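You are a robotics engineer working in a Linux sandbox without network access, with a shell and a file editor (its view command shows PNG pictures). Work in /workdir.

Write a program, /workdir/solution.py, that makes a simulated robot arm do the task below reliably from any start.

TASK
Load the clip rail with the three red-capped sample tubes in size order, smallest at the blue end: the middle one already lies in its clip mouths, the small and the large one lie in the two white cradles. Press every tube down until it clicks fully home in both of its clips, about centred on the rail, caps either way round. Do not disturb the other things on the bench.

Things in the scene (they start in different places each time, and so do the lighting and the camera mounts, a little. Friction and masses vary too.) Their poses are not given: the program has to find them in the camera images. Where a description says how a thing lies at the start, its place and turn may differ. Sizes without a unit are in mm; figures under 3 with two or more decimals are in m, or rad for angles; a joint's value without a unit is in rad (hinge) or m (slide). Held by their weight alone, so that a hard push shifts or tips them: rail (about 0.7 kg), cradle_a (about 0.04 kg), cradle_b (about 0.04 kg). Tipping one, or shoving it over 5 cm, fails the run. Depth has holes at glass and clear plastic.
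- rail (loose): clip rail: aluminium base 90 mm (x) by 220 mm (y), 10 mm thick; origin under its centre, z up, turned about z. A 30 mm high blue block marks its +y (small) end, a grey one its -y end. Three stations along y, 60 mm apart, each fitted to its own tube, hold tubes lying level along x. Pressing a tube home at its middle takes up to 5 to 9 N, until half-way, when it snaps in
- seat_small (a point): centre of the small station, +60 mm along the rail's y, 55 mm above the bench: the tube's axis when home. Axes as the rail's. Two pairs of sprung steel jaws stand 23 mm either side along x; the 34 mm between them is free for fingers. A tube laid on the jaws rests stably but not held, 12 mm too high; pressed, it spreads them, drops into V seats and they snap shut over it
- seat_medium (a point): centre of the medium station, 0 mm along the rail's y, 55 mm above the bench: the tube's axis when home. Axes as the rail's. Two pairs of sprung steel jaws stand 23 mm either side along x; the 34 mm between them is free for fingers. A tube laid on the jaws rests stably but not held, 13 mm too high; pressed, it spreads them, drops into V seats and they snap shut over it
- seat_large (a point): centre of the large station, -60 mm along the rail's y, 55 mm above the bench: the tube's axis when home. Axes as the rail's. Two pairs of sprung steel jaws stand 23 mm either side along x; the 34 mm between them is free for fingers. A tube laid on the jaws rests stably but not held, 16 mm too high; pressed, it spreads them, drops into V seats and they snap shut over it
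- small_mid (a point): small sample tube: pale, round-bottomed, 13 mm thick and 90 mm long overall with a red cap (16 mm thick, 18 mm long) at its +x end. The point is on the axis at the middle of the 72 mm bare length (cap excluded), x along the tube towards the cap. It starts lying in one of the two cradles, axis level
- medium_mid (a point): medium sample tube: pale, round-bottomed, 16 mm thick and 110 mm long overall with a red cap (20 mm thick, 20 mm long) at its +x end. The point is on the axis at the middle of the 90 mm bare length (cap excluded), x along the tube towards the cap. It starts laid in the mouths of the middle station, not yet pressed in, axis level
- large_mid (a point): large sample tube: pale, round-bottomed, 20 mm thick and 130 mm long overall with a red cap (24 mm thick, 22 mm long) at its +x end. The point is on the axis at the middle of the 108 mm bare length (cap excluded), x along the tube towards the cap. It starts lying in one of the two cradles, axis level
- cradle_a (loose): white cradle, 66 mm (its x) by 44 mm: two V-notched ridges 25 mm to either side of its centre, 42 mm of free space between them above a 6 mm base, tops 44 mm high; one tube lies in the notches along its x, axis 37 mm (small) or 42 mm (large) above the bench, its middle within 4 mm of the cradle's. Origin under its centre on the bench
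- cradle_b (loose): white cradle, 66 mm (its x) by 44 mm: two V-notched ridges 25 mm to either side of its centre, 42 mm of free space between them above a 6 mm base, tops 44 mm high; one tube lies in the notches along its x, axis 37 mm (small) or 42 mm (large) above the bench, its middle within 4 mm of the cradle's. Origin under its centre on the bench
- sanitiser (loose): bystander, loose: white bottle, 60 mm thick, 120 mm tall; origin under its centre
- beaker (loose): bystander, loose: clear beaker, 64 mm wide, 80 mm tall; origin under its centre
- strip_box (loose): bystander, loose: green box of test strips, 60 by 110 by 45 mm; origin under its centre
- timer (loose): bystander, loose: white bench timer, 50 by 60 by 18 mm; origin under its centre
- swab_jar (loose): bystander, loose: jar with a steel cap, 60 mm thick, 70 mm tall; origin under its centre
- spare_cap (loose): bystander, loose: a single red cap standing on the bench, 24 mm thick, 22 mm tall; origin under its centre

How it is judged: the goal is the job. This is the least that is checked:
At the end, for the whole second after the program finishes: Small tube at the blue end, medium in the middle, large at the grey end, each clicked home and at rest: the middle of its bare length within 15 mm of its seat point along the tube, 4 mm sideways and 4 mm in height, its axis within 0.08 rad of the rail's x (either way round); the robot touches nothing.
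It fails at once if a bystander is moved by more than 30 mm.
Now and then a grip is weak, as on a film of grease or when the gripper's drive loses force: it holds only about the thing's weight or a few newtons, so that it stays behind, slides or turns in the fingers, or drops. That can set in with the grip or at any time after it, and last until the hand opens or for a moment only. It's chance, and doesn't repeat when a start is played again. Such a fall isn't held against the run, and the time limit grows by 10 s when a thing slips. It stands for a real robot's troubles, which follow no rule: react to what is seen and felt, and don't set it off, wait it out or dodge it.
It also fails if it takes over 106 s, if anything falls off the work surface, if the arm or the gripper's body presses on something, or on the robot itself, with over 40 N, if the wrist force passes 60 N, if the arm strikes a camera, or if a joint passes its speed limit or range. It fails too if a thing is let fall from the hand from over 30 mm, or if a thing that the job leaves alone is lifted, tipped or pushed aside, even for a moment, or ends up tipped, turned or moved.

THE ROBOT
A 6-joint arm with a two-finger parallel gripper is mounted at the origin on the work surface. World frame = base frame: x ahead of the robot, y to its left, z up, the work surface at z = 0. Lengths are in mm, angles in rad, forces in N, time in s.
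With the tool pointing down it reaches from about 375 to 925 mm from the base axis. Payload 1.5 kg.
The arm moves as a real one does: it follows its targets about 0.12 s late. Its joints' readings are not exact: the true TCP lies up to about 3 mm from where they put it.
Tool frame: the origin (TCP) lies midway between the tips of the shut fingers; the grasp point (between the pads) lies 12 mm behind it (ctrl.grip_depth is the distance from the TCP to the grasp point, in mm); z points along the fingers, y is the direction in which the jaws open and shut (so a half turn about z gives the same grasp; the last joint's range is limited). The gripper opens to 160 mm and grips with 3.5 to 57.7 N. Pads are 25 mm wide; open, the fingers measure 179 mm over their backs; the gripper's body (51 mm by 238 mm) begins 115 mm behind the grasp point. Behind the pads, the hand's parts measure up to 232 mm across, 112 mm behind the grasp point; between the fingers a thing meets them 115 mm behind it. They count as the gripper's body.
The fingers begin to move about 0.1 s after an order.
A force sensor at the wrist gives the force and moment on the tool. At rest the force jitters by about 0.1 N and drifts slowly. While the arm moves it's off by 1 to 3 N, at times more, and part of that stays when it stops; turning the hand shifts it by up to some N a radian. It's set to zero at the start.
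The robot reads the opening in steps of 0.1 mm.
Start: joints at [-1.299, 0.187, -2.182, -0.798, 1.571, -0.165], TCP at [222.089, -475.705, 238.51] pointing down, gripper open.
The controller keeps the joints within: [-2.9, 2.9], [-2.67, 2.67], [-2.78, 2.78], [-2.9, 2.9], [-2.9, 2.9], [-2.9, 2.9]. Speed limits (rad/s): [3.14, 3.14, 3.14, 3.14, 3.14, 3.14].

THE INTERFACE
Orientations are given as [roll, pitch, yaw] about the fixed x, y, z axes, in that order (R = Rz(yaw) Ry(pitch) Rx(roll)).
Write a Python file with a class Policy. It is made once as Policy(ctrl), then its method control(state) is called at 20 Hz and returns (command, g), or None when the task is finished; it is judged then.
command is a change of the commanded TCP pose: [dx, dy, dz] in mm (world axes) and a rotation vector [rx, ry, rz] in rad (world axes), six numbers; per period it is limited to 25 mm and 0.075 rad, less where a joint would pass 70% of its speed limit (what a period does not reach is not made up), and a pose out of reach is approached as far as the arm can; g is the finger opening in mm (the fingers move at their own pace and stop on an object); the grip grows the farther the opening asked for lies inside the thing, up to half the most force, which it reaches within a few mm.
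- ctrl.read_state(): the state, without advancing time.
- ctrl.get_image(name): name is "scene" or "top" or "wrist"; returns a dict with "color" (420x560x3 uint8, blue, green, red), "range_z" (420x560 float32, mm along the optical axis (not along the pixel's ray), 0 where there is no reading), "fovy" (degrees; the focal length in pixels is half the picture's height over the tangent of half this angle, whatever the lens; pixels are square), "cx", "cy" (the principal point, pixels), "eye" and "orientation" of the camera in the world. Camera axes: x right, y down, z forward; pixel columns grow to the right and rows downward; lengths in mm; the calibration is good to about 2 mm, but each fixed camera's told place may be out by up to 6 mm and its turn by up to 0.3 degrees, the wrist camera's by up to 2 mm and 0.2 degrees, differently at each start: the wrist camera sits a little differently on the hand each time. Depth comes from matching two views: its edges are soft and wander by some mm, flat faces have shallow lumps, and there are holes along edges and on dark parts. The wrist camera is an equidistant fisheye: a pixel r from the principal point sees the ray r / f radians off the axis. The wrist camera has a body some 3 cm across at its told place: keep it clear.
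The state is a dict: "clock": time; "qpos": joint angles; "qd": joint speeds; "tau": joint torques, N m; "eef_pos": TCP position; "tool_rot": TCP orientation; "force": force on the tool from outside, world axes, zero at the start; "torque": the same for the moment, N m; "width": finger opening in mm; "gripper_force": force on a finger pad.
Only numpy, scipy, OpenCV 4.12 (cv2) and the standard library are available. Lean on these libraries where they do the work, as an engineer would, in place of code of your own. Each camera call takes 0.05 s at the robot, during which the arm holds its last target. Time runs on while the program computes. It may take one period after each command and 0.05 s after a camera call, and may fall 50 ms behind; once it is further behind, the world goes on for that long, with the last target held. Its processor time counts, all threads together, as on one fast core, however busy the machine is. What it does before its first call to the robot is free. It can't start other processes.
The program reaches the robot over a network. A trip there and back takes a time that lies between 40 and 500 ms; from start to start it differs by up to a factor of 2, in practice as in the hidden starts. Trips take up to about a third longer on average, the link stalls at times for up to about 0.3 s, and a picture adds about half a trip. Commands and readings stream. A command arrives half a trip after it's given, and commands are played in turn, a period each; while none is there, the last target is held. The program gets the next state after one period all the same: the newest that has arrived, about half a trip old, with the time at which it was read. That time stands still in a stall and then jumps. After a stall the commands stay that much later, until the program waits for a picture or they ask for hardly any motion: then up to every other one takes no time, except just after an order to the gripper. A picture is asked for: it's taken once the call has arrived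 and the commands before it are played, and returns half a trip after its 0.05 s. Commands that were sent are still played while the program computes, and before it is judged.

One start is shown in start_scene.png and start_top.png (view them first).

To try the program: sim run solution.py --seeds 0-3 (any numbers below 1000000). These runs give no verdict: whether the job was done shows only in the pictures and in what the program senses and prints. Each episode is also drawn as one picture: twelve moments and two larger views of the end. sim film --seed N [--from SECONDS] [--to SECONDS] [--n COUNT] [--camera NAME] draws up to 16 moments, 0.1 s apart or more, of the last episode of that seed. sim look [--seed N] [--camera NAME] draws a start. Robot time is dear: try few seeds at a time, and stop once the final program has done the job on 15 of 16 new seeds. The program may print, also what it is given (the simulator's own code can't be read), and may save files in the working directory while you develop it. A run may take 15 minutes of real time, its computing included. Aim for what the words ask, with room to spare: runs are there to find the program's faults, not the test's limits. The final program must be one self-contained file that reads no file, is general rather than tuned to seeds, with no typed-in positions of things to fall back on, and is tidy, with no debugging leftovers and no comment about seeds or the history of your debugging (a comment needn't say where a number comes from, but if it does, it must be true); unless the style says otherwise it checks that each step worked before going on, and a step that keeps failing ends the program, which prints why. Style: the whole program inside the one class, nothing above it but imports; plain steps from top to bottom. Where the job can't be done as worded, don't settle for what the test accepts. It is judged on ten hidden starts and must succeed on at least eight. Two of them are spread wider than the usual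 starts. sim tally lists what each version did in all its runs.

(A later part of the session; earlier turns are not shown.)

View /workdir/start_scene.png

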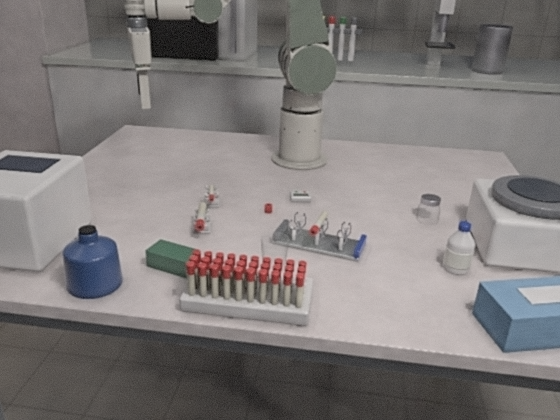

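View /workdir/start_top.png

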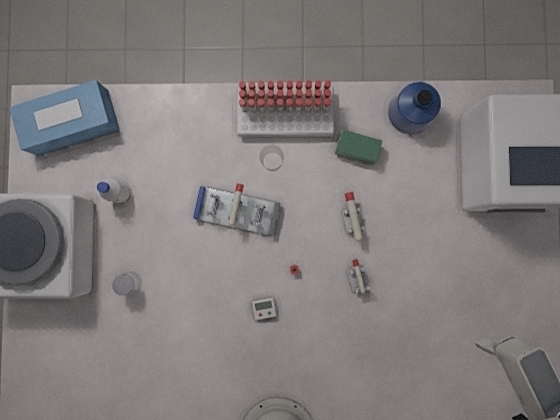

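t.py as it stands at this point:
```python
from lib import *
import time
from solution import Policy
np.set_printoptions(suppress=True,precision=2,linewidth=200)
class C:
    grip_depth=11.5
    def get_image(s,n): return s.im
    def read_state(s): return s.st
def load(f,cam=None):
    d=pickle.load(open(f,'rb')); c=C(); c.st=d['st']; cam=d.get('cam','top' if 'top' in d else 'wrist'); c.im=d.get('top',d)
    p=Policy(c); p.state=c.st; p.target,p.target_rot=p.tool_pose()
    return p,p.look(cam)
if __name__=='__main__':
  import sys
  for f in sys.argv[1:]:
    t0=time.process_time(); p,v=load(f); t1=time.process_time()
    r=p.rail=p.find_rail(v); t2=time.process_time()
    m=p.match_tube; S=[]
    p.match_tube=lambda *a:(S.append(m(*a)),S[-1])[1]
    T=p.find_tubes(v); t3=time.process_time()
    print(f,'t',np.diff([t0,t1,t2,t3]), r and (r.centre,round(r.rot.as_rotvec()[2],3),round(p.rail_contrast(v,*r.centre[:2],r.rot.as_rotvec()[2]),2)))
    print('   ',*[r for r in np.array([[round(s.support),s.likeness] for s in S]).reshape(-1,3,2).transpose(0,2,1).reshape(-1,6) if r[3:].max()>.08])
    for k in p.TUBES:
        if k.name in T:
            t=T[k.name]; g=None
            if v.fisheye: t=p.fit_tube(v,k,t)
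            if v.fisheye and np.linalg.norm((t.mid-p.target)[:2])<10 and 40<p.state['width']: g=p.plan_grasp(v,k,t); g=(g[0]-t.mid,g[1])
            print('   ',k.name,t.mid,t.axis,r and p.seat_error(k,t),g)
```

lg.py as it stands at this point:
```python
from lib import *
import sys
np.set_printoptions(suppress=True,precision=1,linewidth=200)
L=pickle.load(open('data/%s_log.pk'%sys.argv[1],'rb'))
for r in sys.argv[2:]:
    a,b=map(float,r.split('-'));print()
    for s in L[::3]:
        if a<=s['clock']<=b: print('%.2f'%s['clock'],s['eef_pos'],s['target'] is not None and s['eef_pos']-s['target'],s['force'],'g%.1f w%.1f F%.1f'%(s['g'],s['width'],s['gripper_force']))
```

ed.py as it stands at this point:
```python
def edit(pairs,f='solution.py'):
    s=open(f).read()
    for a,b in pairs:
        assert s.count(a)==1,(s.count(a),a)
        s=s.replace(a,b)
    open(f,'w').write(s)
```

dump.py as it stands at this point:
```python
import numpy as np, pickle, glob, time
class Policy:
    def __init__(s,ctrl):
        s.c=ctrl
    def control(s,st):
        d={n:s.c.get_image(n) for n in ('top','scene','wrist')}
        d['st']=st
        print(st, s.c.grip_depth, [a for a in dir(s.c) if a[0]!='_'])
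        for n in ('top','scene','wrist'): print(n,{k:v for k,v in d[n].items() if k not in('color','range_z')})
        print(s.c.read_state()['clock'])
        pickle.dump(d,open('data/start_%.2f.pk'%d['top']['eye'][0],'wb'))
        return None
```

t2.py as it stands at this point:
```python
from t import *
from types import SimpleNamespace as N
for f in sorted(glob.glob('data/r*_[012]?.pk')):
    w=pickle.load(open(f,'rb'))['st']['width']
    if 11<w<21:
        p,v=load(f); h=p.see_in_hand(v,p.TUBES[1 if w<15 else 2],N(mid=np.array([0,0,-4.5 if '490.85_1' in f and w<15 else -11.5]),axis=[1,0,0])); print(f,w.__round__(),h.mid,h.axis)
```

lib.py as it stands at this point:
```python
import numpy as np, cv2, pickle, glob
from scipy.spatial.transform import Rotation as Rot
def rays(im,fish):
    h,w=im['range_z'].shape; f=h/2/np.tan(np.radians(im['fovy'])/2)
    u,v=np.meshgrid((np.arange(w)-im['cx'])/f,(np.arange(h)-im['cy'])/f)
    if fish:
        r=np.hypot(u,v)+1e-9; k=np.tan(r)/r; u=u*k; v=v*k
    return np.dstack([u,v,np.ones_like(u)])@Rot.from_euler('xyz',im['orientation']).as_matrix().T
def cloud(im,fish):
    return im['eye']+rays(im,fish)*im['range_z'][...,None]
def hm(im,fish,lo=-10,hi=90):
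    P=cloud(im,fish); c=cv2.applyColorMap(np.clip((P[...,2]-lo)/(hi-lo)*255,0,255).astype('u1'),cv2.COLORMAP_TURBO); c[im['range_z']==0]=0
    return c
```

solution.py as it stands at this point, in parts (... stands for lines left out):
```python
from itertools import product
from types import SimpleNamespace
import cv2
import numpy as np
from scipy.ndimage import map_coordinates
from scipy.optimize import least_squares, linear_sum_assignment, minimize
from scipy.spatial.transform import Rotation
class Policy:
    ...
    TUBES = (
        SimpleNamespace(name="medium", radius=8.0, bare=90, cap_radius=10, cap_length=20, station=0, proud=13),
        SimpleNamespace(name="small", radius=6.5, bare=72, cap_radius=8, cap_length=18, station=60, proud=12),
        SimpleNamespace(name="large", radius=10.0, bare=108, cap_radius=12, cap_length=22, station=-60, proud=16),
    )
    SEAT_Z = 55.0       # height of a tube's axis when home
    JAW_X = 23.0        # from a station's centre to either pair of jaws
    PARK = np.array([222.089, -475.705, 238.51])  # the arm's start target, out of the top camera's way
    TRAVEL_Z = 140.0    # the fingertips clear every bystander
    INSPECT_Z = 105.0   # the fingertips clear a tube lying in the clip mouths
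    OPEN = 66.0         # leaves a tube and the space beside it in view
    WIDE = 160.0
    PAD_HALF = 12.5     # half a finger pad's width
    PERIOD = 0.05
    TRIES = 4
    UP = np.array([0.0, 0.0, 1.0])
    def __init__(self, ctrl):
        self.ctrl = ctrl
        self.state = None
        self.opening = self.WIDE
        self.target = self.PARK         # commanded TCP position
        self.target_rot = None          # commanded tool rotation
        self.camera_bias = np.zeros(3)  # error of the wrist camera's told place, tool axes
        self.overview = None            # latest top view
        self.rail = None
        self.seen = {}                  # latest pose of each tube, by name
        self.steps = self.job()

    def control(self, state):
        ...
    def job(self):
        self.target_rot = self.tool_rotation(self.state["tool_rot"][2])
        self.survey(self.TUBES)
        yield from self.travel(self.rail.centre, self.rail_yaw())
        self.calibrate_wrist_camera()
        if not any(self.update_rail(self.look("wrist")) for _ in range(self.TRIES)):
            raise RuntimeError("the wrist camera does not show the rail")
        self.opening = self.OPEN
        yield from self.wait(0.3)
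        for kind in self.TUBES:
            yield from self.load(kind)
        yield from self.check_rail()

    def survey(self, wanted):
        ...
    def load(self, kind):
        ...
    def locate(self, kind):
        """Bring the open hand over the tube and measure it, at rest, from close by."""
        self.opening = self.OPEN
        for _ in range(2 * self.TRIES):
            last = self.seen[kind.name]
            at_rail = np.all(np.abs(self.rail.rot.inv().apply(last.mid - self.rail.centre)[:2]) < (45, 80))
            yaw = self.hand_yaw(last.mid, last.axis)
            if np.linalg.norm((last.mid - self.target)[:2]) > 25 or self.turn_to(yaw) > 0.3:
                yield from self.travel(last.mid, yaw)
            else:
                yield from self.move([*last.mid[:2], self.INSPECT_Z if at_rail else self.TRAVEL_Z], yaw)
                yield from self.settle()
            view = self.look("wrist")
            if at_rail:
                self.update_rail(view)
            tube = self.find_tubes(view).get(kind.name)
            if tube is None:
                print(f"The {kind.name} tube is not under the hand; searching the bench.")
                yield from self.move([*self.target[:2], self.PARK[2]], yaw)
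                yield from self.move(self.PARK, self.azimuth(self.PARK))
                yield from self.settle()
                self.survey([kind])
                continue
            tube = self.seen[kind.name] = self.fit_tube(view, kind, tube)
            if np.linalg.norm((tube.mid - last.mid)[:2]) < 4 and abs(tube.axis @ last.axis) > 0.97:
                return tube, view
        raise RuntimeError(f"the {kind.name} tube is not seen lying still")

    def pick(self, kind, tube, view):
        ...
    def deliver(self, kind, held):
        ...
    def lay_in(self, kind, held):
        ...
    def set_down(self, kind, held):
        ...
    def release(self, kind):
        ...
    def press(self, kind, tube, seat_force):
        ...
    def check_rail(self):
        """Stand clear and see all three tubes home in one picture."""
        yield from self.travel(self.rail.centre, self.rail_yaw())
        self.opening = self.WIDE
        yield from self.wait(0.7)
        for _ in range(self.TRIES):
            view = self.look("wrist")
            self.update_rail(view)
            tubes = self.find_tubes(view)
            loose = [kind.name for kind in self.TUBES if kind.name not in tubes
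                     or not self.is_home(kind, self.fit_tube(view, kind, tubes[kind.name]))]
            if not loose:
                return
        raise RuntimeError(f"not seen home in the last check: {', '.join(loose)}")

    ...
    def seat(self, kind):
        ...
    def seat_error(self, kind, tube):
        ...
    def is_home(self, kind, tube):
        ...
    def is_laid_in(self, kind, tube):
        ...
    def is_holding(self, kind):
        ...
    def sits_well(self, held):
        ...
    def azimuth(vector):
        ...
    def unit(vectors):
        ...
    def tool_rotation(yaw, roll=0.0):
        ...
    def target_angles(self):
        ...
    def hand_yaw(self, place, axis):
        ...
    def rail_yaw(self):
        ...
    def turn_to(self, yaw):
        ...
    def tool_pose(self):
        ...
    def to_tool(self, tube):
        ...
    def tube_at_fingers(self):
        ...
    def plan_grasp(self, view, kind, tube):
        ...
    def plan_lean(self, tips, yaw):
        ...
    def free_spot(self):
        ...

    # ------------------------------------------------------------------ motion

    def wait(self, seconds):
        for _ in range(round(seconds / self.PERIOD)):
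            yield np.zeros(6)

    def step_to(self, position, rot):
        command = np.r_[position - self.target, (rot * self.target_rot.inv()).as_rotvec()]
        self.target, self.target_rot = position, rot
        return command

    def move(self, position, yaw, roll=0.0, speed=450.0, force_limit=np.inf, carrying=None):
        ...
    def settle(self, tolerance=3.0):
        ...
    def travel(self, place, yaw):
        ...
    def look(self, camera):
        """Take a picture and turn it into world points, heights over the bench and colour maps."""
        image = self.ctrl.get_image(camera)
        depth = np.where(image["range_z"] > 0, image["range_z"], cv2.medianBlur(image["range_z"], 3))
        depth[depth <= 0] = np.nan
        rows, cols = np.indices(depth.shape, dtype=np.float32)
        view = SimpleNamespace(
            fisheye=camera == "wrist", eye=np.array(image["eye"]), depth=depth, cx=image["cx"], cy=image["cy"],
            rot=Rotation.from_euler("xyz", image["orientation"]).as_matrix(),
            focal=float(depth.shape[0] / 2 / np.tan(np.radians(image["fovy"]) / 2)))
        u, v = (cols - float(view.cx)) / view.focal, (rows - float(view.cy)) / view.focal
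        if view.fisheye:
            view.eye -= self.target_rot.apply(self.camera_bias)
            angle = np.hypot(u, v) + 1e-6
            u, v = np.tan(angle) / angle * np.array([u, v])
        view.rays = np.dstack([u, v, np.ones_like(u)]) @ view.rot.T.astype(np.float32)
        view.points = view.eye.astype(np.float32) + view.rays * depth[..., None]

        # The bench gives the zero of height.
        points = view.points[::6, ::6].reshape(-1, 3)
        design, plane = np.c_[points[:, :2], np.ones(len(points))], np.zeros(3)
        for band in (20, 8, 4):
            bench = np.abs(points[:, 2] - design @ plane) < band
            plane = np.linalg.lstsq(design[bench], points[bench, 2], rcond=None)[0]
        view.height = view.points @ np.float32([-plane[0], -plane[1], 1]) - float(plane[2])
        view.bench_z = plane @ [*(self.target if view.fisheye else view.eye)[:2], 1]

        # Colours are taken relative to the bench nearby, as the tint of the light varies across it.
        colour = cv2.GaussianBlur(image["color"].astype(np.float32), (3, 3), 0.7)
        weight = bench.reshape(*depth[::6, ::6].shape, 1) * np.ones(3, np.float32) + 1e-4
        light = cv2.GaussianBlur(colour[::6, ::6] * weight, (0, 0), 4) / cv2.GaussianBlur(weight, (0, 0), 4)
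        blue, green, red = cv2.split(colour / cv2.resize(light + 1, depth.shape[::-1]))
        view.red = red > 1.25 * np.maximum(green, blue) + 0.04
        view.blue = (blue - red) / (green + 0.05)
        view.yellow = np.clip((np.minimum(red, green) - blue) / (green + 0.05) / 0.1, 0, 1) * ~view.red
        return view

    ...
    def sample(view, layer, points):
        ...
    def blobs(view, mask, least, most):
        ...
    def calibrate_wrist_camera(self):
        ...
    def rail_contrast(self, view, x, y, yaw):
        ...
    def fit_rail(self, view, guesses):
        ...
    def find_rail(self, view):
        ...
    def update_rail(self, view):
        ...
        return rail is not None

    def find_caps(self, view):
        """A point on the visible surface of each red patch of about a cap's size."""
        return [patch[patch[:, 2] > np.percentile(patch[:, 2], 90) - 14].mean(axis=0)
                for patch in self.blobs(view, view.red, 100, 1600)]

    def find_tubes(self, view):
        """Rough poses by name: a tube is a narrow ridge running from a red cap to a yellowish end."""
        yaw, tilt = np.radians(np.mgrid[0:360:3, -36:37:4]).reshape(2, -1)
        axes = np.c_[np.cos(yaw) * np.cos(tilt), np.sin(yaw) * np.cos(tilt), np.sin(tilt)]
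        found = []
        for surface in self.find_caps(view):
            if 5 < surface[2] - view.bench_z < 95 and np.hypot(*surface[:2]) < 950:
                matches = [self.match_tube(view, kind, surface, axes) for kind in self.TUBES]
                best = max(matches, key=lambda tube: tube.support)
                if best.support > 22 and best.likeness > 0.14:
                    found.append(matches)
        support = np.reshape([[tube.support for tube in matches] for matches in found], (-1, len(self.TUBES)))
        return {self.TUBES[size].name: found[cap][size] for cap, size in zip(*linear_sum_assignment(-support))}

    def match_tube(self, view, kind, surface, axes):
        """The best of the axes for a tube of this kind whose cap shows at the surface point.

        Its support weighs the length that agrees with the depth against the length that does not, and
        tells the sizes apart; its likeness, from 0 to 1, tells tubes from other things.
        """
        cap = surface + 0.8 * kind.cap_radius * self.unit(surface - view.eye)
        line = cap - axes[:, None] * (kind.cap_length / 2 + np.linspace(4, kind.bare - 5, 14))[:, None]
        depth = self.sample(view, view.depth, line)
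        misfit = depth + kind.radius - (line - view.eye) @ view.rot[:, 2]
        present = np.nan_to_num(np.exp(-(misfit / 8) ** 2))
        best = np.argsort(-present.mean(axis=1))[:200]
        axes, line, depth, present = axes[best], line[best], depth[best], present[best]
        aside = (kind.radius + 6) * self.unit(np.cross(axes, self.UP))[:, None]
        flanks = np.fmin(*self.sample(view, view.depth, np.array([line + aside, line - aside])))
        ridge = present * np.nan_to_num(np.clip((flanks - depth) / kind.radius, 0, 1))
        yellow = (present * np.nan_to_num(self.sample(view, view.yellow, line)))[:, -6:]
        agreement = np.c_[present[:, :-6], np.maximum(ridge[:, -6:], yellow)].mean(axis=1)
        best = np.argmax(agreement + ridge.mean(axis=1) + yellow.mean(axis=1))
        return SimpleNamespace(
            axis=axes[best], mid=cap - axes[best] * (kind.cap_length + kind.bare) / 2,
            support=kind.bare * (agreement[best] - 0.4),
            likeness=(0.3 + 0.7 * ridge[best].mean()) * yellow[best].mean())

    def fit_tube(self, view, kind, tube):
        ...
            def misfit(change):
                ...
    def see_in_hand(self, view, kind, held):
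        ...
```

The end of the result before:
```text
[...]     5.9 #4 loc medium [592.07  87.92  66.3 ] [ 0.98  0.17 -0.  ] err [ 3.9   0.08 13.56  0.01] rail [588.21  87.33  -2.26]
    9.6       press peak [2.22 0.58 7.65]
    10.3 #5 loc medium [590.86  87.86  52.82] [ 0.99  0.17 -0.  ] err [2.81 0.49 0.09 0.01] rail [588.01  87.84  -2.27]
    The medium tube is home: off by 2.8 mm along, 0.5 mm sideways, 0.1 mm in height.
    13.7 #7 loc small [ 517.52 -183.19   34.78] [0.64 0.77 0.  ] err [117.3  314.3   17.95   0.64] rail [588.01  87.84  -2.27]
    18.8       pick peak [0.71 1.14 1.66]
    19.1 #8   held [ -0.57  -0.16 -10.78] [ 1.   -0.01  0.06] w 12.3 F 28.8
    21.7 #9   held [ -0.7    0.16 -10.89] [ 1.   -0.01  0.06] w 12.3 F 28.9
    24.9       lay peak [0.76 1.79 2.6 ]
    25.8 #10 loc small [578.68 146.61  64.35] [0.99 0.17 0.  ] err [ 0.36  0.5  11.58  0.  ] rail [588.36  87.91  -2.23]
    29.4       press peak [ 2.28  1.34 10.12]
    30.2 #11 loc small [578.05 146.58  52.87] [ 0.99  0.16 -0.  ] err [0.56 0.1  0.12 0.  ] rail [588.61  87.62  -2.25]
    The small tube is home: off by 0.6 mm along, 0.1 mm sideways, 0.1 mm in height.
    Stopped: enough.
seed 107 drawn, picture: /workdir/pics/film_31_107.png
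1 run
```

```bash
cd /workdir; python3 t.py data/r513.13_1[01].pk; python3 lg.py r513.13 24.8-26 29.3-30.3; cat > t3.py <<'E'
from t import *
# perturbation test of the matcher on every saved open-hand wrist view
bad=0;n=0
for f in sorted(glob.glob('data/r*_[012]?.pk')):
    d=pickle.load(open(f,'rb'))
    if d['cam']!='wrist' or d['st']['width']<25: continue
    p,v=load(f); m=p.match_tube; S=[]
    p.match_tube=lambda *a:(S.append(m(*a)),S[-1])[1]
    T=p.find_tubes(v)
    for i in range(0,len(S),3):
        b=max(S[i:i+3],key=lambda t:t.support)
        if np.linalg.norm((b.mid-p.target)[:2])<25:
            sup=sorted(t.support for t in S[i:i+3]); n+=1
            if sup[2]-sup[1]<6 or b.likeness<.4: print(f,round(d['st']['width']),[(round(t.support),round(t.likeness,2)) for t in S[i:i+3]],[k for k in T if any(T[k] is t for t in S[i:i+3])])
print(n)
E
python3 t3.py
```

```text
data/r513.13_10.pk t [0.02 0.03 0.03] (array([588.54,  87.14,  -2.23]), np.float64(0.17), np.float64(0.57))
    [52.   43.   59.    0.67  0.7   0.63] [35.   39.   29.    0.33  0.62  0.14] [34.   43.   26.    0.31  0.74  0.09]
    medium [591.49  87.65  52.64] [ 0.98  0.17 -0.  ] [3.   0.   0.13 0.  ] None
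    small [578.94 146.14  64.35] [0.99 0.17 0.  ] [ 0.5   0.23 11.58  0.  ] (array([  0. ,   0. , -11.5]), 35.0)
    large [ 646.78 -104.29   38.73] [ 0.95 -0.3  -0.01] [ 25.09 138.51  14.04   0.46] None
data/r513.13_11.pk t [0.02 0.03 0.03] (array([589.09,  87.62,  -2.25]), np.float64(0.167), np.float64(0.56))
    [52.   43.   60.    0.68  0.69  0.65] [32.   39.   26.    0.31  0.61  0.11] [34.   42.   26.    0.28  0.67  0.08]
    medium [591.79  87.5   52.61] [ 0.98  0.17 -0.  ] [2.65 0.57 0.15 0.01] None
    small [578.31 146.11  52.87] [ 0.99  0.16 -0.  ] [0.88 0.54 0.12 0.  ] (array([  0. ,   0. , -11.5]), 35.0)
    large [ 646.72 -104.21   38.64] [ 0.95 -0.3   0.  ] [ 24.87 138.75  14.11   0.45] None

24.85 [578.4 148.7  55. ] [-0.2  0.7 -0.2] [0.9 0.6 0.1] g27.0 w25.9 F0.0
25.00 [578.3 148.7  54.9] [-0.3  0.8 -6.7] [ 0.6  0.8 -0.1] g66.0 w27.0 F0.0
25.15 [577.8 148.7  54.8] [ -0.9   0.8 -29.5] [ 0.5  1.  -0.2] g66.0 w32.5 F0.0
25.30 [576.3 148.2  65.8] [ -2.3   0.3 -37. ] [ 0.8  0.3 -1.7] g66.0 w59.8 F0.0
25.45 [578.  148.5  91.4] [ -0.7   0.6 -13.6] [0.2 0.7 0.5] g66.0 w65.8 F0.0
25.60 [579.8 148.6 106.2] [1.1 0.7 1.2] [1.1 0.9 1.7] g66.0 w66.0 F0.0
25.75 [577.6 148.1 104.4] [-1.   0.2 -0.6] [ 0.4  0.6 -0.7] g66.0 w66.0 F0.0

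29.38 [578.1 146.8  59.9] [ -0.1  -0.2 -19. ] [ 1.7  0.1 -0.1] g0.0 w0.5 F0.2
29.52 [577.8 147.   72.1] [-0.4  0.  -9.8] [0.4 0.2 0.2] g66.0 w0.5 F0.0
29.68 [579.2 147.2  80.7] [  0.6   0.5 -17.3] [0.5 0.8 0.7] g66.0 w0.7 F0.0
29.82 [575.7 146.8  84.1] [ -3.    0.1 -20.9] [ 0.2  1.1 -1.4] g66.0 w24.1 F0.0
29.98 [580.  147.3 103.2] [ 1.3  0.7 -1.8] [1.1 0.6 2. ] g66.0 w54.2 F0.0
30.12 [579.4 146.9 106.3] [0.7 0.3 1.3] [ 0.3  0.7 -0.4] g66.0 w65.5 F0.0
data/r490.85_02.pk 46 [(53, np.float64(0.68)), (43, np.float64(0.71)), (49, np.float64(0.39))] ['medium']
data/r490.85_03.pk 46 [(54, np.float64(0.67)), (43, np.float64(0.72)), (49, np.float64(0.38))] ['medium']
data/r490.85_04.pk 46 [(53, np.float64(0.66)), (43, np.float64(0.66)), (49, np.float64(0.38))] ['medium']
data/r490.85_23.pk 160 [(53, np.float64(0.65)), (43, np.float64(0.68)), (49, np.float64(0.37))] ['medium']
data/r492.23_01.pk 160 [(53, np.float64(0.57)), (43, np.float64(0.59)), (49, np.float64(0.33))] ['medium']
data/r492.23_03.pk 46 [(54, np.float64(0.58)), (43, np.float64(0.56)), (49, np.float64(0.37))] ['medium']
data/r492.23_04.pk 46 [(53, np.float64(0.53)), (41, np.float64(0.53)), (49, np.float64(0.33))] ['medium']
data/r492.23_18.pk 160 [(53, np.float64(0.46)), (43, np.float64(0.47)), (49, np.float64(0.28))] ['medium']
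data/r498.56_01.pk 160 [(54, np.float64(0.74)), (43, np.float64(0.74)), (48, np.float64(0.41))] ['medium']
data/r498.56_02.pk 46 [(54, np.float64(0.76)), (43, np.float64(0.74)), (48, np.float64(0.41))] ['medium']
data/r498.56_03.pk 46 [(52, np.float64(0.71)), (43, np.float64(0.73)), (48, np.float64(0.4))] ['medium']
data/r498.56_14.pk 160 [(54, np.float64(0.72)), (43, np.float64(0.72)), (48, np.float64(0.39))] ['medium']
data/r502.85_02.pk 46 [(54, np.float64(0.66)), (43, np.float64(0.66)), (49, np.float64(0.38))] ['medium']
data/r502.85_03.pk 46 [(53, np.float64(0.61)), (41, np.float64(0.61)), (49, np.float64(0.37))] ['medium']
data/r506.09_01.pk 160 [(53, np.float64(0.81)), (43, np.float64(0.79)), (49, np.float64(0.38))] ['medium']
data/r506.09_02.pk 66 [(53, np.float64(0.79)), (43, np.float64(0.77)), (49, np.float64(0.39))] ['medium']
data/r506.09_03.pk 66 [(52, np.float64(0.74)), (42, np.float64(0.71)), (49, np.float64(0.37))] ['medium']
data/r506.09_16.pk 66 [(53, np.float64(0.72)), (42, np.float64(0.74)), (58, np.float64(0.64))] ['large']
data/r506.09_22.pk 160 [(52, np.float64(0.72)), (43, np.float64(0.66)), (48, np.float64(0.36))] ['medium']
data/r506.47_01.pk 160 [(54, np.float64(0.92)), (43, np.float64(0.92)), (48, np.float64(0.49))] ['medium']
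data/r506.47_02.pk 46 [(54, np.float64(0.9)), (43, np.float64(0.89)), (49, np.float64(0.41))] ['medium']
data/r506.47_03.pk 46 [(54, np.float64(0.9)), (43, np.float64(0.89)), (49, np.float64(0.43))] ['medium']
data/r506.47_09.pk 46 [(28, np.float64(0.13)), (37, np.float64(0.36)), (24, np.float64(0.04))] ['small']
data/r510.69_01.pk 160 [(53, np.float64(0.75)), (43, np.float64(0.73)), (49, np.float64(0.44))] ['medium']
data/r510.69_02.pk 46 [(54, np.float64(0.85)), (43, np.float64(0.83)), (49, np.float64(0.44))] ['medium']
data/r510.69_03.pk 46 [(53, np.float64(0.72)), (43, np.float64(0.75)), (48, np.float64(0.4))] ['medium']
data/r513.13_01.pk 160 [(53, np.float64(0.75)), (43, np.float64(0.74)), (49, np.float64(0.39))] ['medium']
data/r513.13_02.pk 160 [(53, np.float64(0.74)), (43, np.float64(0.73)), (49, np.float64(0.38))] ['medium']
data/r513.13_03.pk 66 [(54, np.float64(0.78)), (43, np.float64(0.78)), (49, np.float64(0.38))] ['medium']
data/r513.13_04.pk 66 [(54, np.float64(0.75)), (43, np.float64(0.76)), (49, np.float64(0.39))] ['medium']
data/r513.13_05.pk 66 [(54, np.float64(0.66)), (43, np.float64(0.73)), (49, np.float64(0.37))] ['medium']
data/r516.71_02.pk 46 [(52, np.float64(0.95)), (42, np.float64(0.98)), (49, np.float64(0.5))] ['medium']
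data/r516.71_03.pk 46 [(54, np.float64(0.97)), (43, np.float64(0.99)), (49, np.float64(0.56))] ['medium']
data/r516.71_04.pk 46 [(53, np.float64(0.96)), (43, np.float64(0.98)), (49, np.float64(0.55))] ['medium']
data/r516.71_17.pk 160 [(54, np.float64(0.95)), (43, np.float64(0.98)), (49, np.float64(0.53))] ['medium']
data/r523.29_01.pk 160 [(53, np.float64(0.78)), (43, np.float64(0.78)), (48, np.float64(0.42))] ['medium']
data/r526.29_02.pk 46 [(53, np.float64(0.84)), (42, np.float64(0.86)), (49, np.float64(0.48))] ['medium']
data/r526.29_03.pk 46 [(54, np.float64(0.87)), (43, np.float64(0.88)), (49, np.float64(0.51))] ['medium']
data/r526.29_04.pk 46 [(53, np.float64(0.84)), (43, np.float64(0.88)), (49, np.float64(0.48))] ['medium']
data/r531.43_01.pk 160 [(54, np.float64(0.85)), (43, np.float64(0.88)), (48, np.float64(0.48))] ['medium']
data/r531.43_02.pk 46 [(53, np.float64(0.87)), (43, np.float64(0.89)), (48, np.float64(0.48))] ['medium']
data/r531.43_03.pk 46 [(54, np.float64(0.9)), (43, np.float64(0.9)), (49, np.float64(0.52))] ['medium']
data/r531.43_04.pk 46 [(53, np.float64(0.9)), (43, np.float64(0.92)), (49, np.float64(0.51))] ['medium']
data/r531.90_01.pk 160 [(52, np.float64(0.88)), (43, np.float64(0.92)), (49, np.float64(0.52))] ['medium']
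data/r531.90_02.pk 46 [(54, np.float64(0.89)), (43, np.float64(0.91)), (49, np.float64(0.53))] ['medium']
data/r531.90_03.pk 46 [(53, np.float64(0.88)), (43, np.float64(0.9)), (49, np.float64(0.51))] ['medium']
data/r531.90_16.pk 160 [(53, np.float64(0.85)), (43, np.float64(0.88)), (49, np.float64(0.5))] ['medium']
data/r533.08_01.pk 160 [(54, np.float64(0.54)), (43, np.float64(0.54)), (48, np.float64(0.26))] ['medium']
data/r533.08_02.pk 46 [(53, np.float64(0.59)), (43, np.float64(0.6)), (49, np.float64(0.31))] ['medium']
data/r533.08_03.pk 46 [(54, np.float64(0.61)), (43, np.float64(0.64)), (49, np.float64(0.35))] ['medium']
data/r533.08_04.pk 46 [(54, np.float64(0.6)), (43, np.float64(0.58)), (49, np.float64(0.31))] ['medium']
data/r533.08_18.pk 160 [(54, np.float64(0.51)), (43, np.float64(0.55)), (49, np.float64(0.28))] ['medium']
147
```

```bash
cd /workdir; python3 - <<'E'
from ed import edit
s=open('solution.py').read()
def between(a,b): return s[s.index(a):s.index(b)]
edit([
(between("    def find_tubes","    def match_tube"),'''    def match_caps(self, view):
        """For each red cap that has a tube on it, the best match of every size."""
        yaw, tilt = np.radians(np.mgrid[0:360:3, -36:37:4]).reshape(2, -1)
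        axes = np.c_[np.cos(yaw) * np.cos(tilt), np.sin(yaw) * np.cos(tilt), np.sin(tilt)]
        found = []
        for surface in self.find_caps(view):
            if 5 < surface[2] - view.bench_z < 95 and np.hypot(*surface[:2]) < 950:
                matches = [self.match_tube(view, kind, surface, axes) for kind in self.TUBES]
                best = max(matches, key=lambda tube: tube.support)
                if best.support > 17 and best.likeness > 0.14:
                    found.append(matches)
        return found

    def find_tubes(self, view):
        """Rough poses by name, sharing out the sizes among the tubes in a view that shows them all."""
        found = self.match_caps(view)
        support = np.reshape([[tube.support for tube in matches] for matches in found], (-1, len(self.TUBES)))
        return {self.TUBES[size].name: found[cap][size] for cap, size in zip(*linear_sum_assignment(-support))}

    def find_tube_near(self, view, kind, place):
        """The rough pose of the tube of this size nearest the place, or None.

        A tube half hidden by a finger looks a size smaller, so those already loaded are passed over.
        """
        size = self.TUBES.index(kind)
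        tubes = [matches[size] for matches in self.match_caps(view)
                 if np.argmax([tube.support for tube in matches]) == size]
        tubes = [tube for tube in tubes
                 if all(self.seat_error(loaded, tube)[1:3].max() > 6 for loaded in self.TUBES[:size])]
        return min(tubes, key=lambda tube: np.linalg.norm(tube.mid - place), default=None)

'''),
("""        Its support weighs the length that agrees with the depth against the length that does not, and
        tells the sizes apart; its likeness, from 0 to 1, tells tubes from other things.
""","""        A tube is a narrow ridge running from its cap to a yellowish end. Its support weighs the length
        that agrees with this against the length that does not, and tells the sizes apart; its likeness,
        from 0 to 1, tells tubes from other things.
"""),
("agreement[best] - 0.4","agreement[best] - 0.5"),
("self.find_tubes(view).get(kind.name)","self.find_tube_near(view, kind, last.mid)"),
("""                yield from self.settle()
            view = self.look("wrist")
            if at_rail""","""                yield from self.settle()
            yield from self.open_to(self.OPEN)
            view = self.look("wrist")
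            if at_rail"""),
("""        self.opening = self.OPEN
        yield from self.wait(0.3)
""","""        yield from self.open_to(self.OPEN)
"""),
("""        self.opening = self.WIDE
        yield from self.wait(0.7)
""","""        yield from self.open_to(self.WIDE)
"""),
("    def step_to(","""    def open_to(self, width):
        \"\"\"Set the empty fingers to this width and wait until they are there.\"\"\"
        self.opening = width
        for _ in range(60):
            if abs(self.state["width"] - width) < 5:
                return
            yield np.zeros(6)
        raise RuntimeError(f"the fingers do not open to {width:.0f} mm")

    def step_to("""),
])
E
sed -i 's/<6 or b.likeness<.4/<5 or b.likeness<.3/' t3.py; python3 t3.py; python3 t.py data/start* data/r*_00.pk | grep '^    [sml]' | awk '{print $1}' | sort | uniq -c;  python3 t.py data/start* data/r*_00.pk | grep '^    m' | sed 's/.*\] \[//' | tr '\n' ' '
sim run solution.py --seeds 200-207 | grep -v 'printed:\|drawn'
```

```text
data/r506.09_03.pk 66 [(43, np.float64(0.74)), (34, np.float64(0.71)), (38, np.float64(0.37))] ['medium']
data/r506.09_16.pk 66 [(44, np.float64(0.72)), (35, np.float64(0.74)), (47, np.float64(0.64))] ['large']
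147
     20 large
     20 medium
     20 small
 0.84  0.21 11.79  0.03] None  2.84  0.18 11.29  0.01] None  8.7   0.87 12.21  0.07] None 1.69 1.81 9.59 0.  ] None  3.43  2.76 10.91  0.03] None 3.61 1.5  8.33 0.09] None  4.43  1.22 11.36  0.01] None 4.34 3.22 9.15 0.09] None  4.61  0.82 11.73  0.04] None  8.7   0.87 12.21  0.07] None 1.69 1.81 9.59 0.  ] None 0.63 1.98 9.26 0.03] None  3.63  1.17 10.    0.02] None  5.63  1.07 11.41  0.06] None 2.77 0.17 9.04 0.08] None  7.75  0.55 10.26  0.02] None 1.64 2.47 8.96 0.07] None  6.14  2.59 10.91  0.02] None  2.81  1.18 13.5   0.09] None  1.21  1.87 11.02  0.  ] None seed 200: ran (64.33 s, 0.2 s of it while the program computed)
  peaks (forces smoothed over 0.04 s; joint_speed as a share of its limit): {'wrist_N': 11.13, 'joint_speed': 0.27}
    The medium tube is home: off by 4.1 mm along, 0.0 mm sideways, 0.1 mm in height.
    The small tube is home: off by 0.4 mm along, 0.6 mm sideways, 0.1 mm in height.
    The large tube is home: off by 1.1 mm along, 0.4 mm sideways, 0.1 mm in height.
    Done: all three tubes are home.
seed 201: ran (56.78 s, 0.15 s of it while the program computed)
  peaks (forces smoothed over 0.04 s; joint_speed as a share of its limit): {'wrist_N': 10.46, 'joint_speed': 0.38}
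    The medium tube is home: off by 5.6 mm along, 0.3 mm sideways, 0.2 mm in height.
    The small tube is home: off by 1.0 mm along, 0.2 mm sideways, 0.3 mm in height.
    The large tube is home: off by 2.7 mm along, 0.5 mm sideways, 0.2 mm in height.
    Done: all three tubes are home.
seed 202: ran (55.85 s, 0.15 s of it while the program computed)
  peaks (forces smoothed over 0.04 s; joint_speed as a share of its limit): {'wrist_N': 9.09, 'joint_speed': 0.4}
    The medium tube is home: off by 0.8 mm along, 0.0 mm sideways, 0.1 mm in height.
    The small tube is home: off by 1.1 mm along, 0.4 mm sideways, 0.1 mm in height.
    The large tube is home: off by 2.6 mm along, 0.2 mm sideways, 0.0 mm in height.
    Done: all three tubes are home.
seed 203: ran (55.28 s, 0.15 s of it while the program computed)
  peaks (forces smoothed over 0.04 s; joint_speed as a share of its limit): {'wrist_N': 8.21, 'joint_speed': 0.29}
    The medium tube is home: off by 6.1 mm along, 0.4 mm sideways, 0.2 mm in height.
    The small tube is home: off by 0.7 mm along, 0.1 mm sideways, 0.1 mm in height.
    The large tube is home: off by 0.3 mm along, 0.4 mm sideways, 0.1 mm in height.
    Done: all three tubes are home.
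seed 204: ran (54.32 s, 0.13 s of it while the program computed)
  peaks (forces smoothed over 0.04 s; joint_speed as a share of its limit): {'wrist_N': 10.63, 'joint_speed': 0.28}
    The medium tube is home: off by 0.9 mm along, 0.4 mm sideways, 0.3 mm in height.
    The small tube is home: off by 0.7 mm along, 0.3 mm sideways, 0.3 mm in height.
    The large tube is home: off by 3.9 mm along, 0.4 mm sideways, 0.4 mm in height.
    Done: all three tubes are home.
seed 205: ran (58.93 s, 0.15 s of it while the program computed)
  peaks (forces smoothed over 0.04 s; joint_speed as a share of its limit): {'wrist_N': 12.58, 'joint_speed': 0.41}
    The medium tube is home: off by 3.4 mm along, 0.4 mm sideways, 0.3 mm in height.
    The small tube is home: off by 1.0 mm along, 0.9 mm sideways, 0.4 mm in height.
    The large tube is home: off by 2.8 mm along, 0.4 mm sideways, 0.2 mm in height.
    Done: all three tubes are home.
seed 206: ran (53.49 s, 0.13 s of it while the program computed)
  peaks (forces smoothed over 0.04 s; joint_speed as a share of its limit): {'wrist_N': 9.35, 'joint_speed': 0.35}
    The medium tube is home: off by 0.5 mm along, 0.0 mm sideways, 0.2 mm in height.
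    The small tube is home: off by 0.4 mm along, 0.3 mm sideways, 0.2 mm in height.
    The large tube is home: off by 0.8 mm along, 0.2 mm sideways, 0.2 mm in height.
    Done: all three tubes are home.
seed 207: ran (55.62 s, 0.09 s of it while the program computed)
  peaks (forces smoothed over 0.04 s; joint_speed as a share of its limit): {'wrist_N': 8.99, 'joint_speed': 0.32}
    The medium tube is home: off by 6.9 mm along, 0.5 mm sideways, 0.0 mm in height.
    The small tube is home: off by 0.0 mm along, 0.2 mm sideways, 0.2 mm in height.
    The large tube is home: off by 1.0 mm along, 0.1 mm sideways, 0.2 mm in height.
    Done: all three tubes are home.
8 run
```

```bash
cd /workdir; sim run solution.py --seeds 208-215 | grep -v 'printed:\|drawn'; sim tally; python3 -c "
import cv2,glob,numpy as np
im=[cv2.imread(glob.glob(f'pics/film_*_{s}.png')[0])[770:1000,110:470] for s in range(200,216)]
cv2.imwrite('m.png',cv2.resize(np.vstack([np.hstack(im[i:i+4]) for i in range(0,16,4)]),None,fx=1.25,fy=1.25))"
```

View /workdir/m.png

```text
seed 208: ran (54.43 s, 0.14 s of it while the program computed)
  peaks (forces smoothed over 0.04 s; joint_speed as a share of its limit): {'wrist_N': 9.54, 'joint_speed': 0.41}
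    The medium tube is home: off by 3.0 mm along, 0.2 mm sideways, 0.1 mm in height.
    The small tube is home: off by 1.3 mm along, 0.1 mm sideways, 0.1 mm in height.
    The large tube is home: off by 1.0 mm along, 0.1 mm sideways, 0.0 mm in height.
    Done: all three tubes are home.
seed 209: ran (57.94 s, 0.14 s of it while the program computed)
  peaks (forces smoothed over 0.04 s; joint_speed as a share of its limit): {'wrist_N': 9.52, 'joint_speed': 0.59}
    The medium tube is home: off by 1.9 mm along, 0.5 mm sideways, 0.1 mm in height.
    The small tube is home: off by 0.3 mm along, 0.3 mm sideways, 0.1 mm in height.
    The large tube is home: off by 3.1 mm along, 0.1 mm sideways, 0.2 mm in height.
    Done: all three tubes are home.
seed 210: ran (61.01 s, 0.13 s of it while the program computed)
  peaks (forces smoothed over 0.04 s; joint_speed as a share of its limit): {'wrist_N': 9.99, 'joint_speed': 0.31}
    The medium tube is home: off by 2.1 mm along, 0.3 mm sideways, 0.1 mm in height.
    The small tube is home: off by 1.4 mm along, 0.2 mm sideways, 0.0 mm in height.
    The large tube is home: off by 4.0 mm along, 0.5 mm sideways, 0.0 mm in height.
    Done: all three tubes are home.
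seed 211: ran (55.74 s, 0.13 s of it while the program computed)
  peaks (forces smoothed over 0.04 s; joint_speed as a share of its limit): {'wrist_N': 9.32, 'joint_speed': 0.26}
    The medium tube is home: off by 4.1 mm along, 0.0 mm sideways, 0.0 mm in height.
    The small tube is home: off by 1.0 mm along, 0.5 mm sideways, 0.0 mm in height.
    The large tube is home: off by 0.4 mm along, 0.1 mm sideways, 0.0 mm in height.
    Done: all three tubes are home.
seed 212: ran (59.14 s, 0.12 s of it while the program computed)
  peaks (forces smoothed over 0.04 s; joint_speed as a share of its limit): {'wrist_N': 9.74, 'joint_speed': 0.28}
    The medium tube is home: off by 3.6 mm along, 0.3 mm sideways, 0.0 mm in height.
    The small tube is home: off by 0.4 mm along, 0.3 mm sideways, 0.0 mm in height.
    The large tube is home: off by 2.7 mm along, 0.4 mm sideways, 0.0 mm in height.
    Done: all three tubes are home.
seed 213: ran (56.88 s, 0.12 s of it while the program computed)
  peaks (forces smoothed over 0.04 s; joint_speed as a share of its limit): {'wrist_N': 10.71, 'joint_speed': 0.33}
    The medium tube is home: off by 3.1 mm along, 0.2 mm sideways, 0.1 mm in height.
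    The small tube is home: off by 1.0 mm along, 0.7 mm sideways, 0.0 mm in height.
    The large tube is home: off by 2.6 mm along, 0.1 mm sideways, 0.0 mm in height.
    Done: all three tubes are home.
seed 214: ran (2.6 s, 0.06 s of it while the program computed)
  peaks (forces smoothed over 0.04 s; joint_speed as a share of its limit): {'wrist_N': 0.12, 'joint_speed': 0.0}
    Stopped: the top camera does not show the small tube.
seed 215: ran (57.77 s, 0.12 s of it while the program computed)
  peaks (forces smoothed over 0.04 s; joint_speed as a share of its limit): {'wrist_N': 10.62, 'joint_speed': 0.26}
    The medium tube is home: off by 6.6 mm along, 1.0 mm sideways, 0.1 mm in height.
    The small tube is home: off by 0.6 mm along, 0.0 mm sideways, 0.2 mm in height.
    The large tube is home: off by 1.7 mm along, 0.3 mm sideways, 0.2 mm in height.
    Done: all three tubes are home.
8 run
versions 1-5: 13 runs
version 6, d2.py: 1 runs, on seeds 14; peak wrist force 10 N, highest fall 1 mm, largest shift of a thing to be left alone 2 mm
version 7, d1.py: 1 runs, on seeds 13; peak wrist force 9 N, highest fall 112 mm, largest shift of a thing to be left alone 0 mm
version 8, d2.py: 1 runs, on seeds 15; peak wrist force 12 N, highest fall 2 mm, largest shift of a thing to be left alone 1 mm
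version 9, d1.py: 1 runs, on seeds 16; peak wrist force 10 N, highest fall 112 mm, largest shift of a thing to be left alone 2 mm
version 10, d2.py: 1 runs, on seeds 17; peak wrist force 60 N, highest fall 112 mm, largest shift of a thing to be left alone 1 mm
version 11, d3.py: 1 runs, on seeds 18; peak wrist force 10 N, highest fall 91 mm, largest shift of a thing to be left alone 0 mm
version 12, d1.py: 1 runs, on seeds 5; peak wrist force 9 N, highest fall 16 mm, largest shift of a thing to be left alone 3 mm
version 13, d1.py: 1 runs, on seeds 19; peak wrist force 25 N, highest fall 0 mm, largest shift of a thing to be left alone 0 mm
version 14, d1.py: 1 runs, on seeds 19; peak wrist force 11 N, highest fall 1 mm, largest shift of a thing to be left alone 0 mm
version 15, solution.py: 8 runs, on seeds 100-107; peak wrist force 11 N, highest fall 2 mm, largest shift of a thing to be left alone 4 mm
version 16, dev.py: 1 runs, on seeds 107; peak wrist force 10 N, highest fall 2 mm, largest shift of a thing to be left alone 1 mm
version 17, solution.py as it stands: 16 runs, on seeds 200-215; peak wrist force 13 N, highest fall 2 mm, largest shift of a thing to be left alone 2 mm
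Traceback (most recent call last):
  File "<string>", line 3, in <module>
    im=[cv2.imread(glob.glob(f'pics/film_*_{s}.png')[0])[770:1000,110:470] for s in range(200,216)]
                   ~~~~~~~~~~~~~~~~~~~~~~~~~~~~~~~~~^^^
IndexError: list index out of range
```

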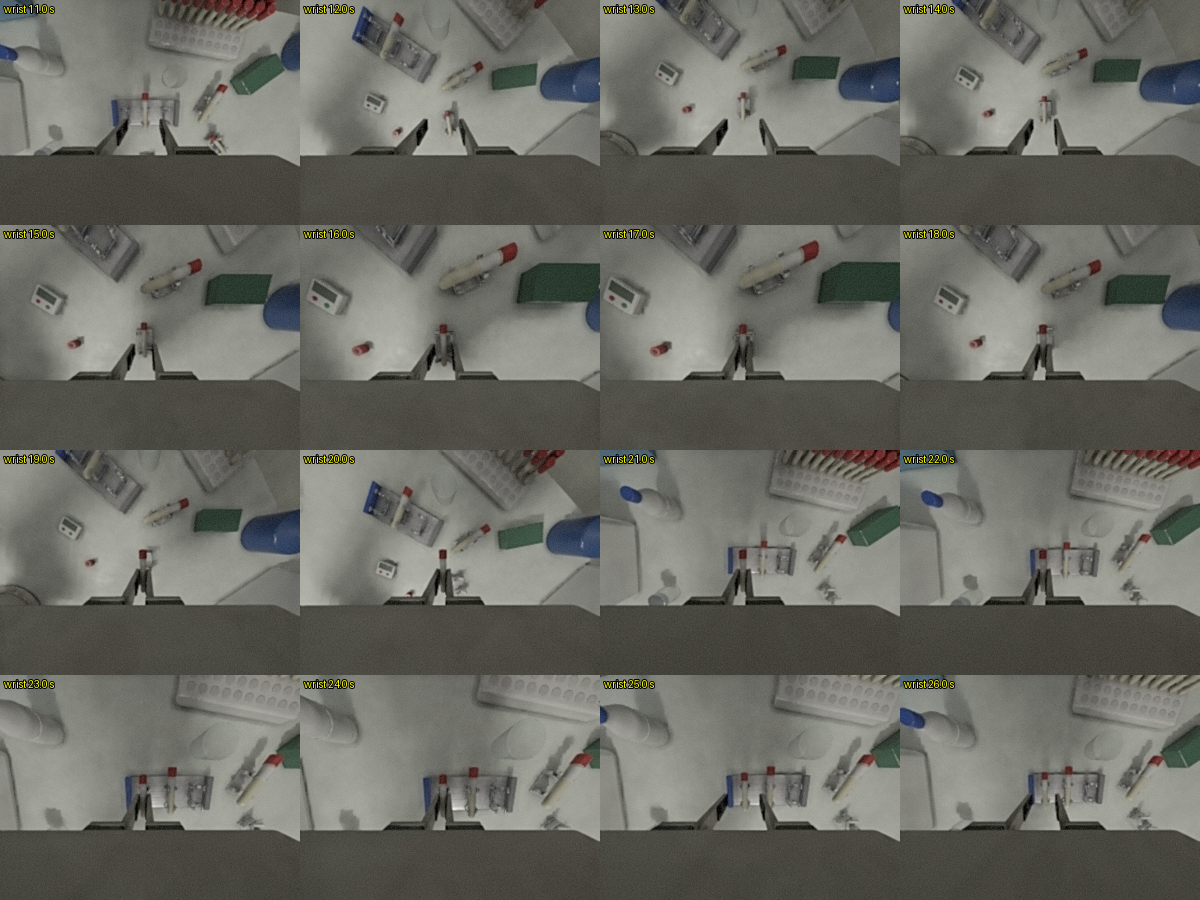

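```bash
cd /workdir; sim run dump.py --seeds 214 | head -1; f=$(ls -t data/start* | head -1); python3 t.py $f; cat > t2.py <<E
from t import *
p,v=load('$f'); c=p.ctrl.im['color']; m=c.copy(); m[v.red]=(0,255,255)
print(np.array(p.find_caps(v)))
top=cv2.resize(np.hstack([x[150:330,250:450] for x in (c,m,hm(p.ctrl.im,0))]),None,fx=3,fy=3,interpolation=0)
im=[cv2.imread(glob.glob(f'pics/film_*_{s}.png')[0])[770:1000,110:470] for s in range(200,216) if s!=214]
cv2.imwrite('m3.png',np.vstack([top]+[np.hstack(im[i:i+5]) for i in (0,5,10)]))
E
python3 t2.py
```

View /workdir/m3.png

```text
seed 214: ran (2.23 s)
data/start_523.57.pk t [0.02 0.06 0.03] (array([403.6 , 147.06,   1.91]), np.float64(0.267), np.float64(0.47))
    [40.   33.   47.    0.5   0.52  0.48] [35.   33.   28.    0.37  0.44  0.19]
    medium [406.15 149.62  67.14] [0.97 0.26 0.  ] [ 3.14  1.8  10.24  0.01] None
    large [540.9  -45.28  41.4 ] [ 0.98 -0.21  0.  ] [ 81.61 161.78  15.51   0.46] None
[[878.05  14.67 102.29]
 [878.61  -8.62 103.16]
 [879.88 -35.02 100.79]
 [603.81 -58.28  50.96]
 [459.72 162.74  75.05]
 [393.27 -55.99  19.81]]
```

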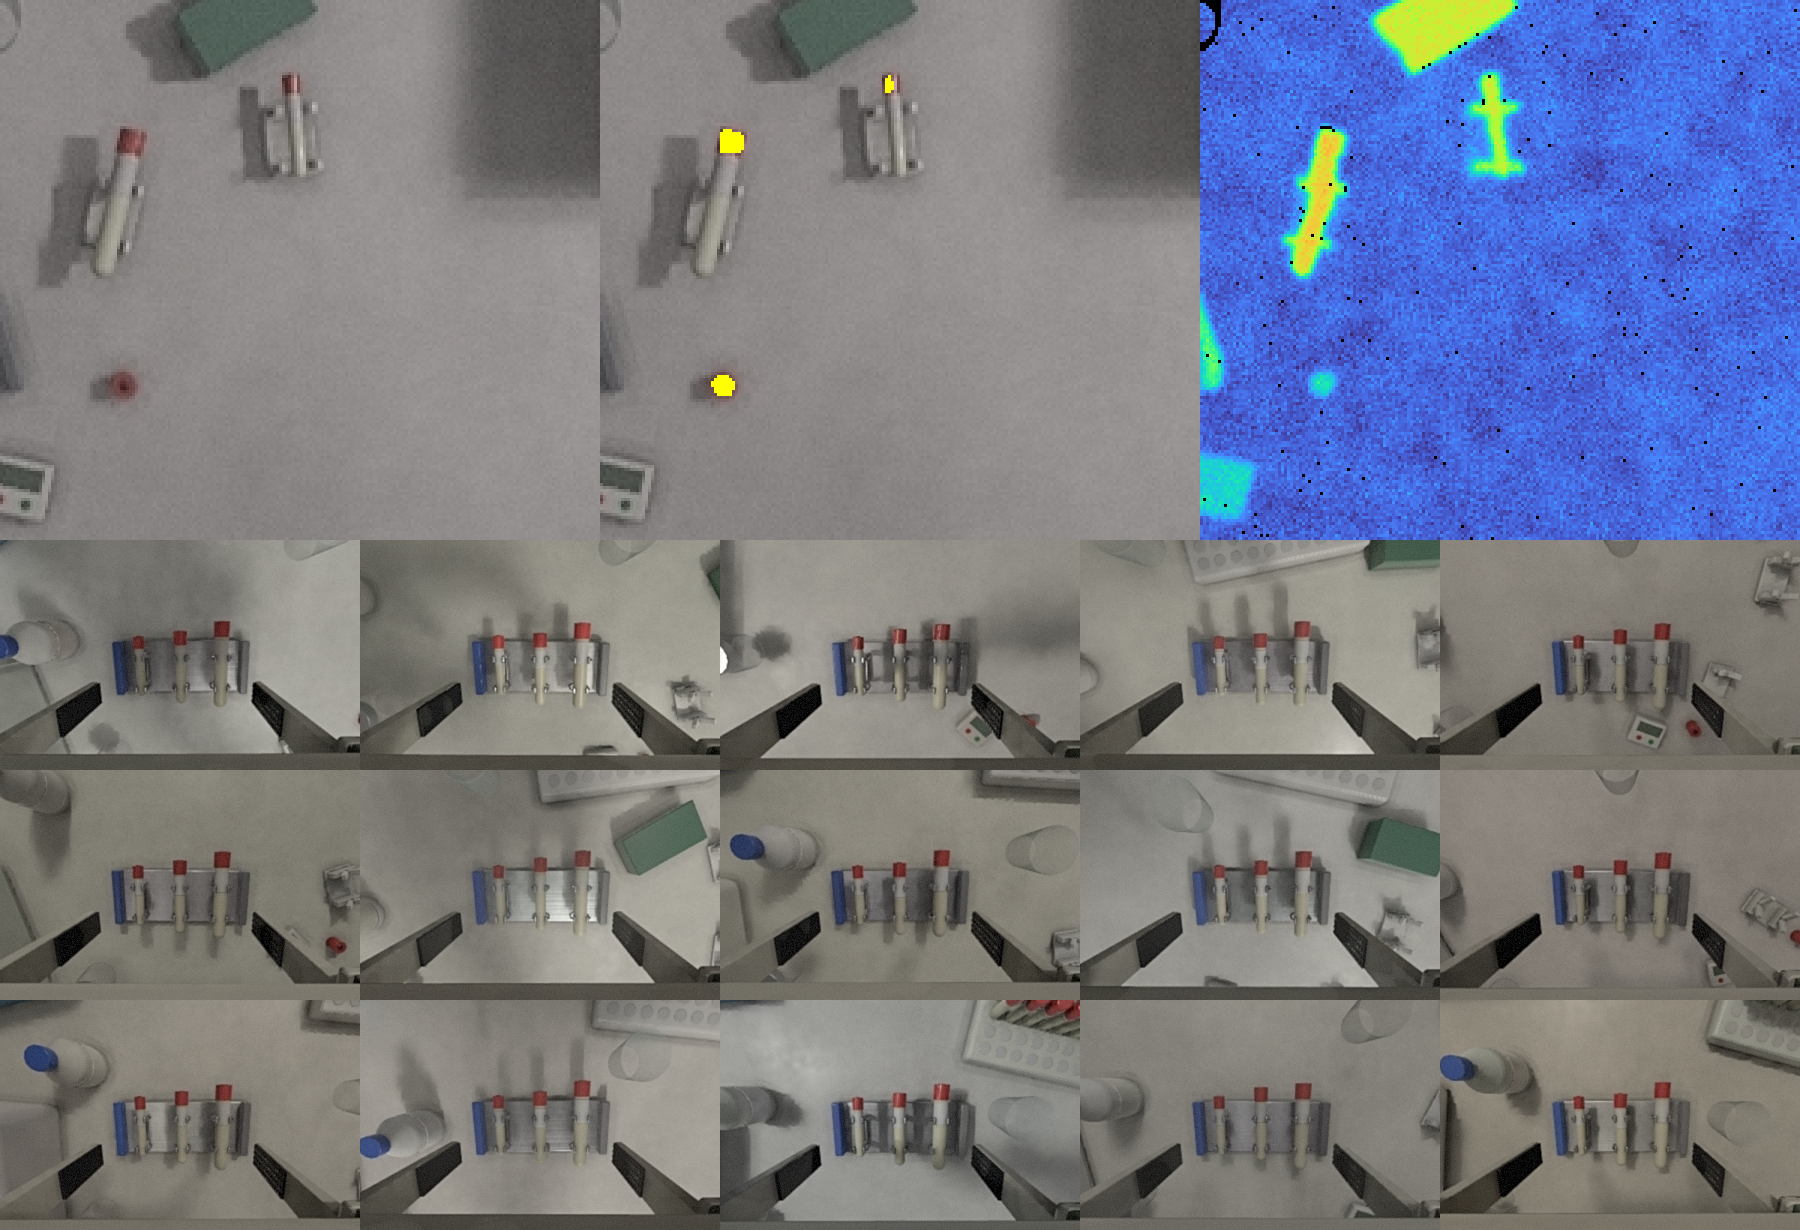

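```bash
cd /workdir; cp solution.py prev.py; python3 - <<'E'
from ed import edit
edit([("        view.red = red > 1.25 * np.maximum(green, blue) + 0.04\n",
"        redness = 1.25 if view.fisheye else 1.14  # from afar, a cap's few pixels blend with highlights and bench\n        view.red = red > redness * np.maximum(green, blue) + 0.04\n")])
E
cat > t2.py <<'E'
import t,prev,solution
from lib import *
n=0;D=[];A={prev:[],solution:[]}
for f in sorted(glob.glob('data/*.pk')):
    if 'log' in f: continue
    d=pickle.load(open(f,'rb'))
    if 'top' not in d and d.get('cam')!='top': continue
    R=[]
    for m in (prev,solution):
        t.Policy=m.Policy; p,v=t.load(f); T=p.find_tubes(v); R.append(T)
        if 'small' in T: A[m].append(int((v.red&(np.linalg.norm(v.points-T['small'].mid-45*T['small'].axis,axis=-1)<40)).sum()))
    n+=1
    if R[0].keys()!=R[1].keys() or len(R[1])<3: print(f,list(R[0]),list(R[1]))
    D+=[np.linalg.norm((R[0][k].mid-R[1][k].mid)[:2]) for k in R[0] if k in R[1]]
print(n,'pictures; max change',max(D),'small-cap pixels min',min(A[prev]),'->',min(A[solution]))
E
python3 t2.py; sim run solution.py --seeds 214; sim tally | tail -2; awk 'length>120' solution.py; grep -n -i 'seed\|pickle\|open(' solution.py
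```

```text
data/r523.29_16.pk ['small', 'medium'] ['small', 'medium']
data/r523.29_17.pk ['small', 'medium'] ['small', 'medium']
data/r523.29_18.pk ['small', 'medium'] ['small', 'medium']
data/r523.29_19.pk ['small', 'medium'] ['small', 'medium']
data/start_523.57.pk ['large', 'medium'] ['small', 'large', 'medium']
30 pictures; max change 6.488226359787867 small-cap pixels min 15 -> 30
seed 214: ran (56.08 s, 0.12 s of it while the program computed)
  peaks (forces smoothed over 0.04 s; joint_speed as a share of its limit): {'wrist_N': 14.45, 'joint_speed': 0.31}
  printed:
    The medium tube is home: off by 2.0 mm along, 0.2 mm sideways, 0.1 mm in height.
    The small tube is home: off by 1.4 mm along, 0.1 mm sideways, 0.2 mm in height.
    The large tube is home: off by 2.1 mm along, 0.1 mm sideways, 0.1 mm in height.
    Done: all three tubes are home.
seed 214 drawn, picture: /workdir/pics/film_49_214.png
1 run
version 17, solution.py: 16 runs, on seeds 200-215; peak wrist force 13 N, highest fall 2 mm, largest shift of a thing to be left alone 2 mm
version 18, solution.py as it stands: 1 runs, on seeds 214; peak wrist force 14 N, highest fall 1 mm, largest shift of a thing to be left alone 1 mm
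```

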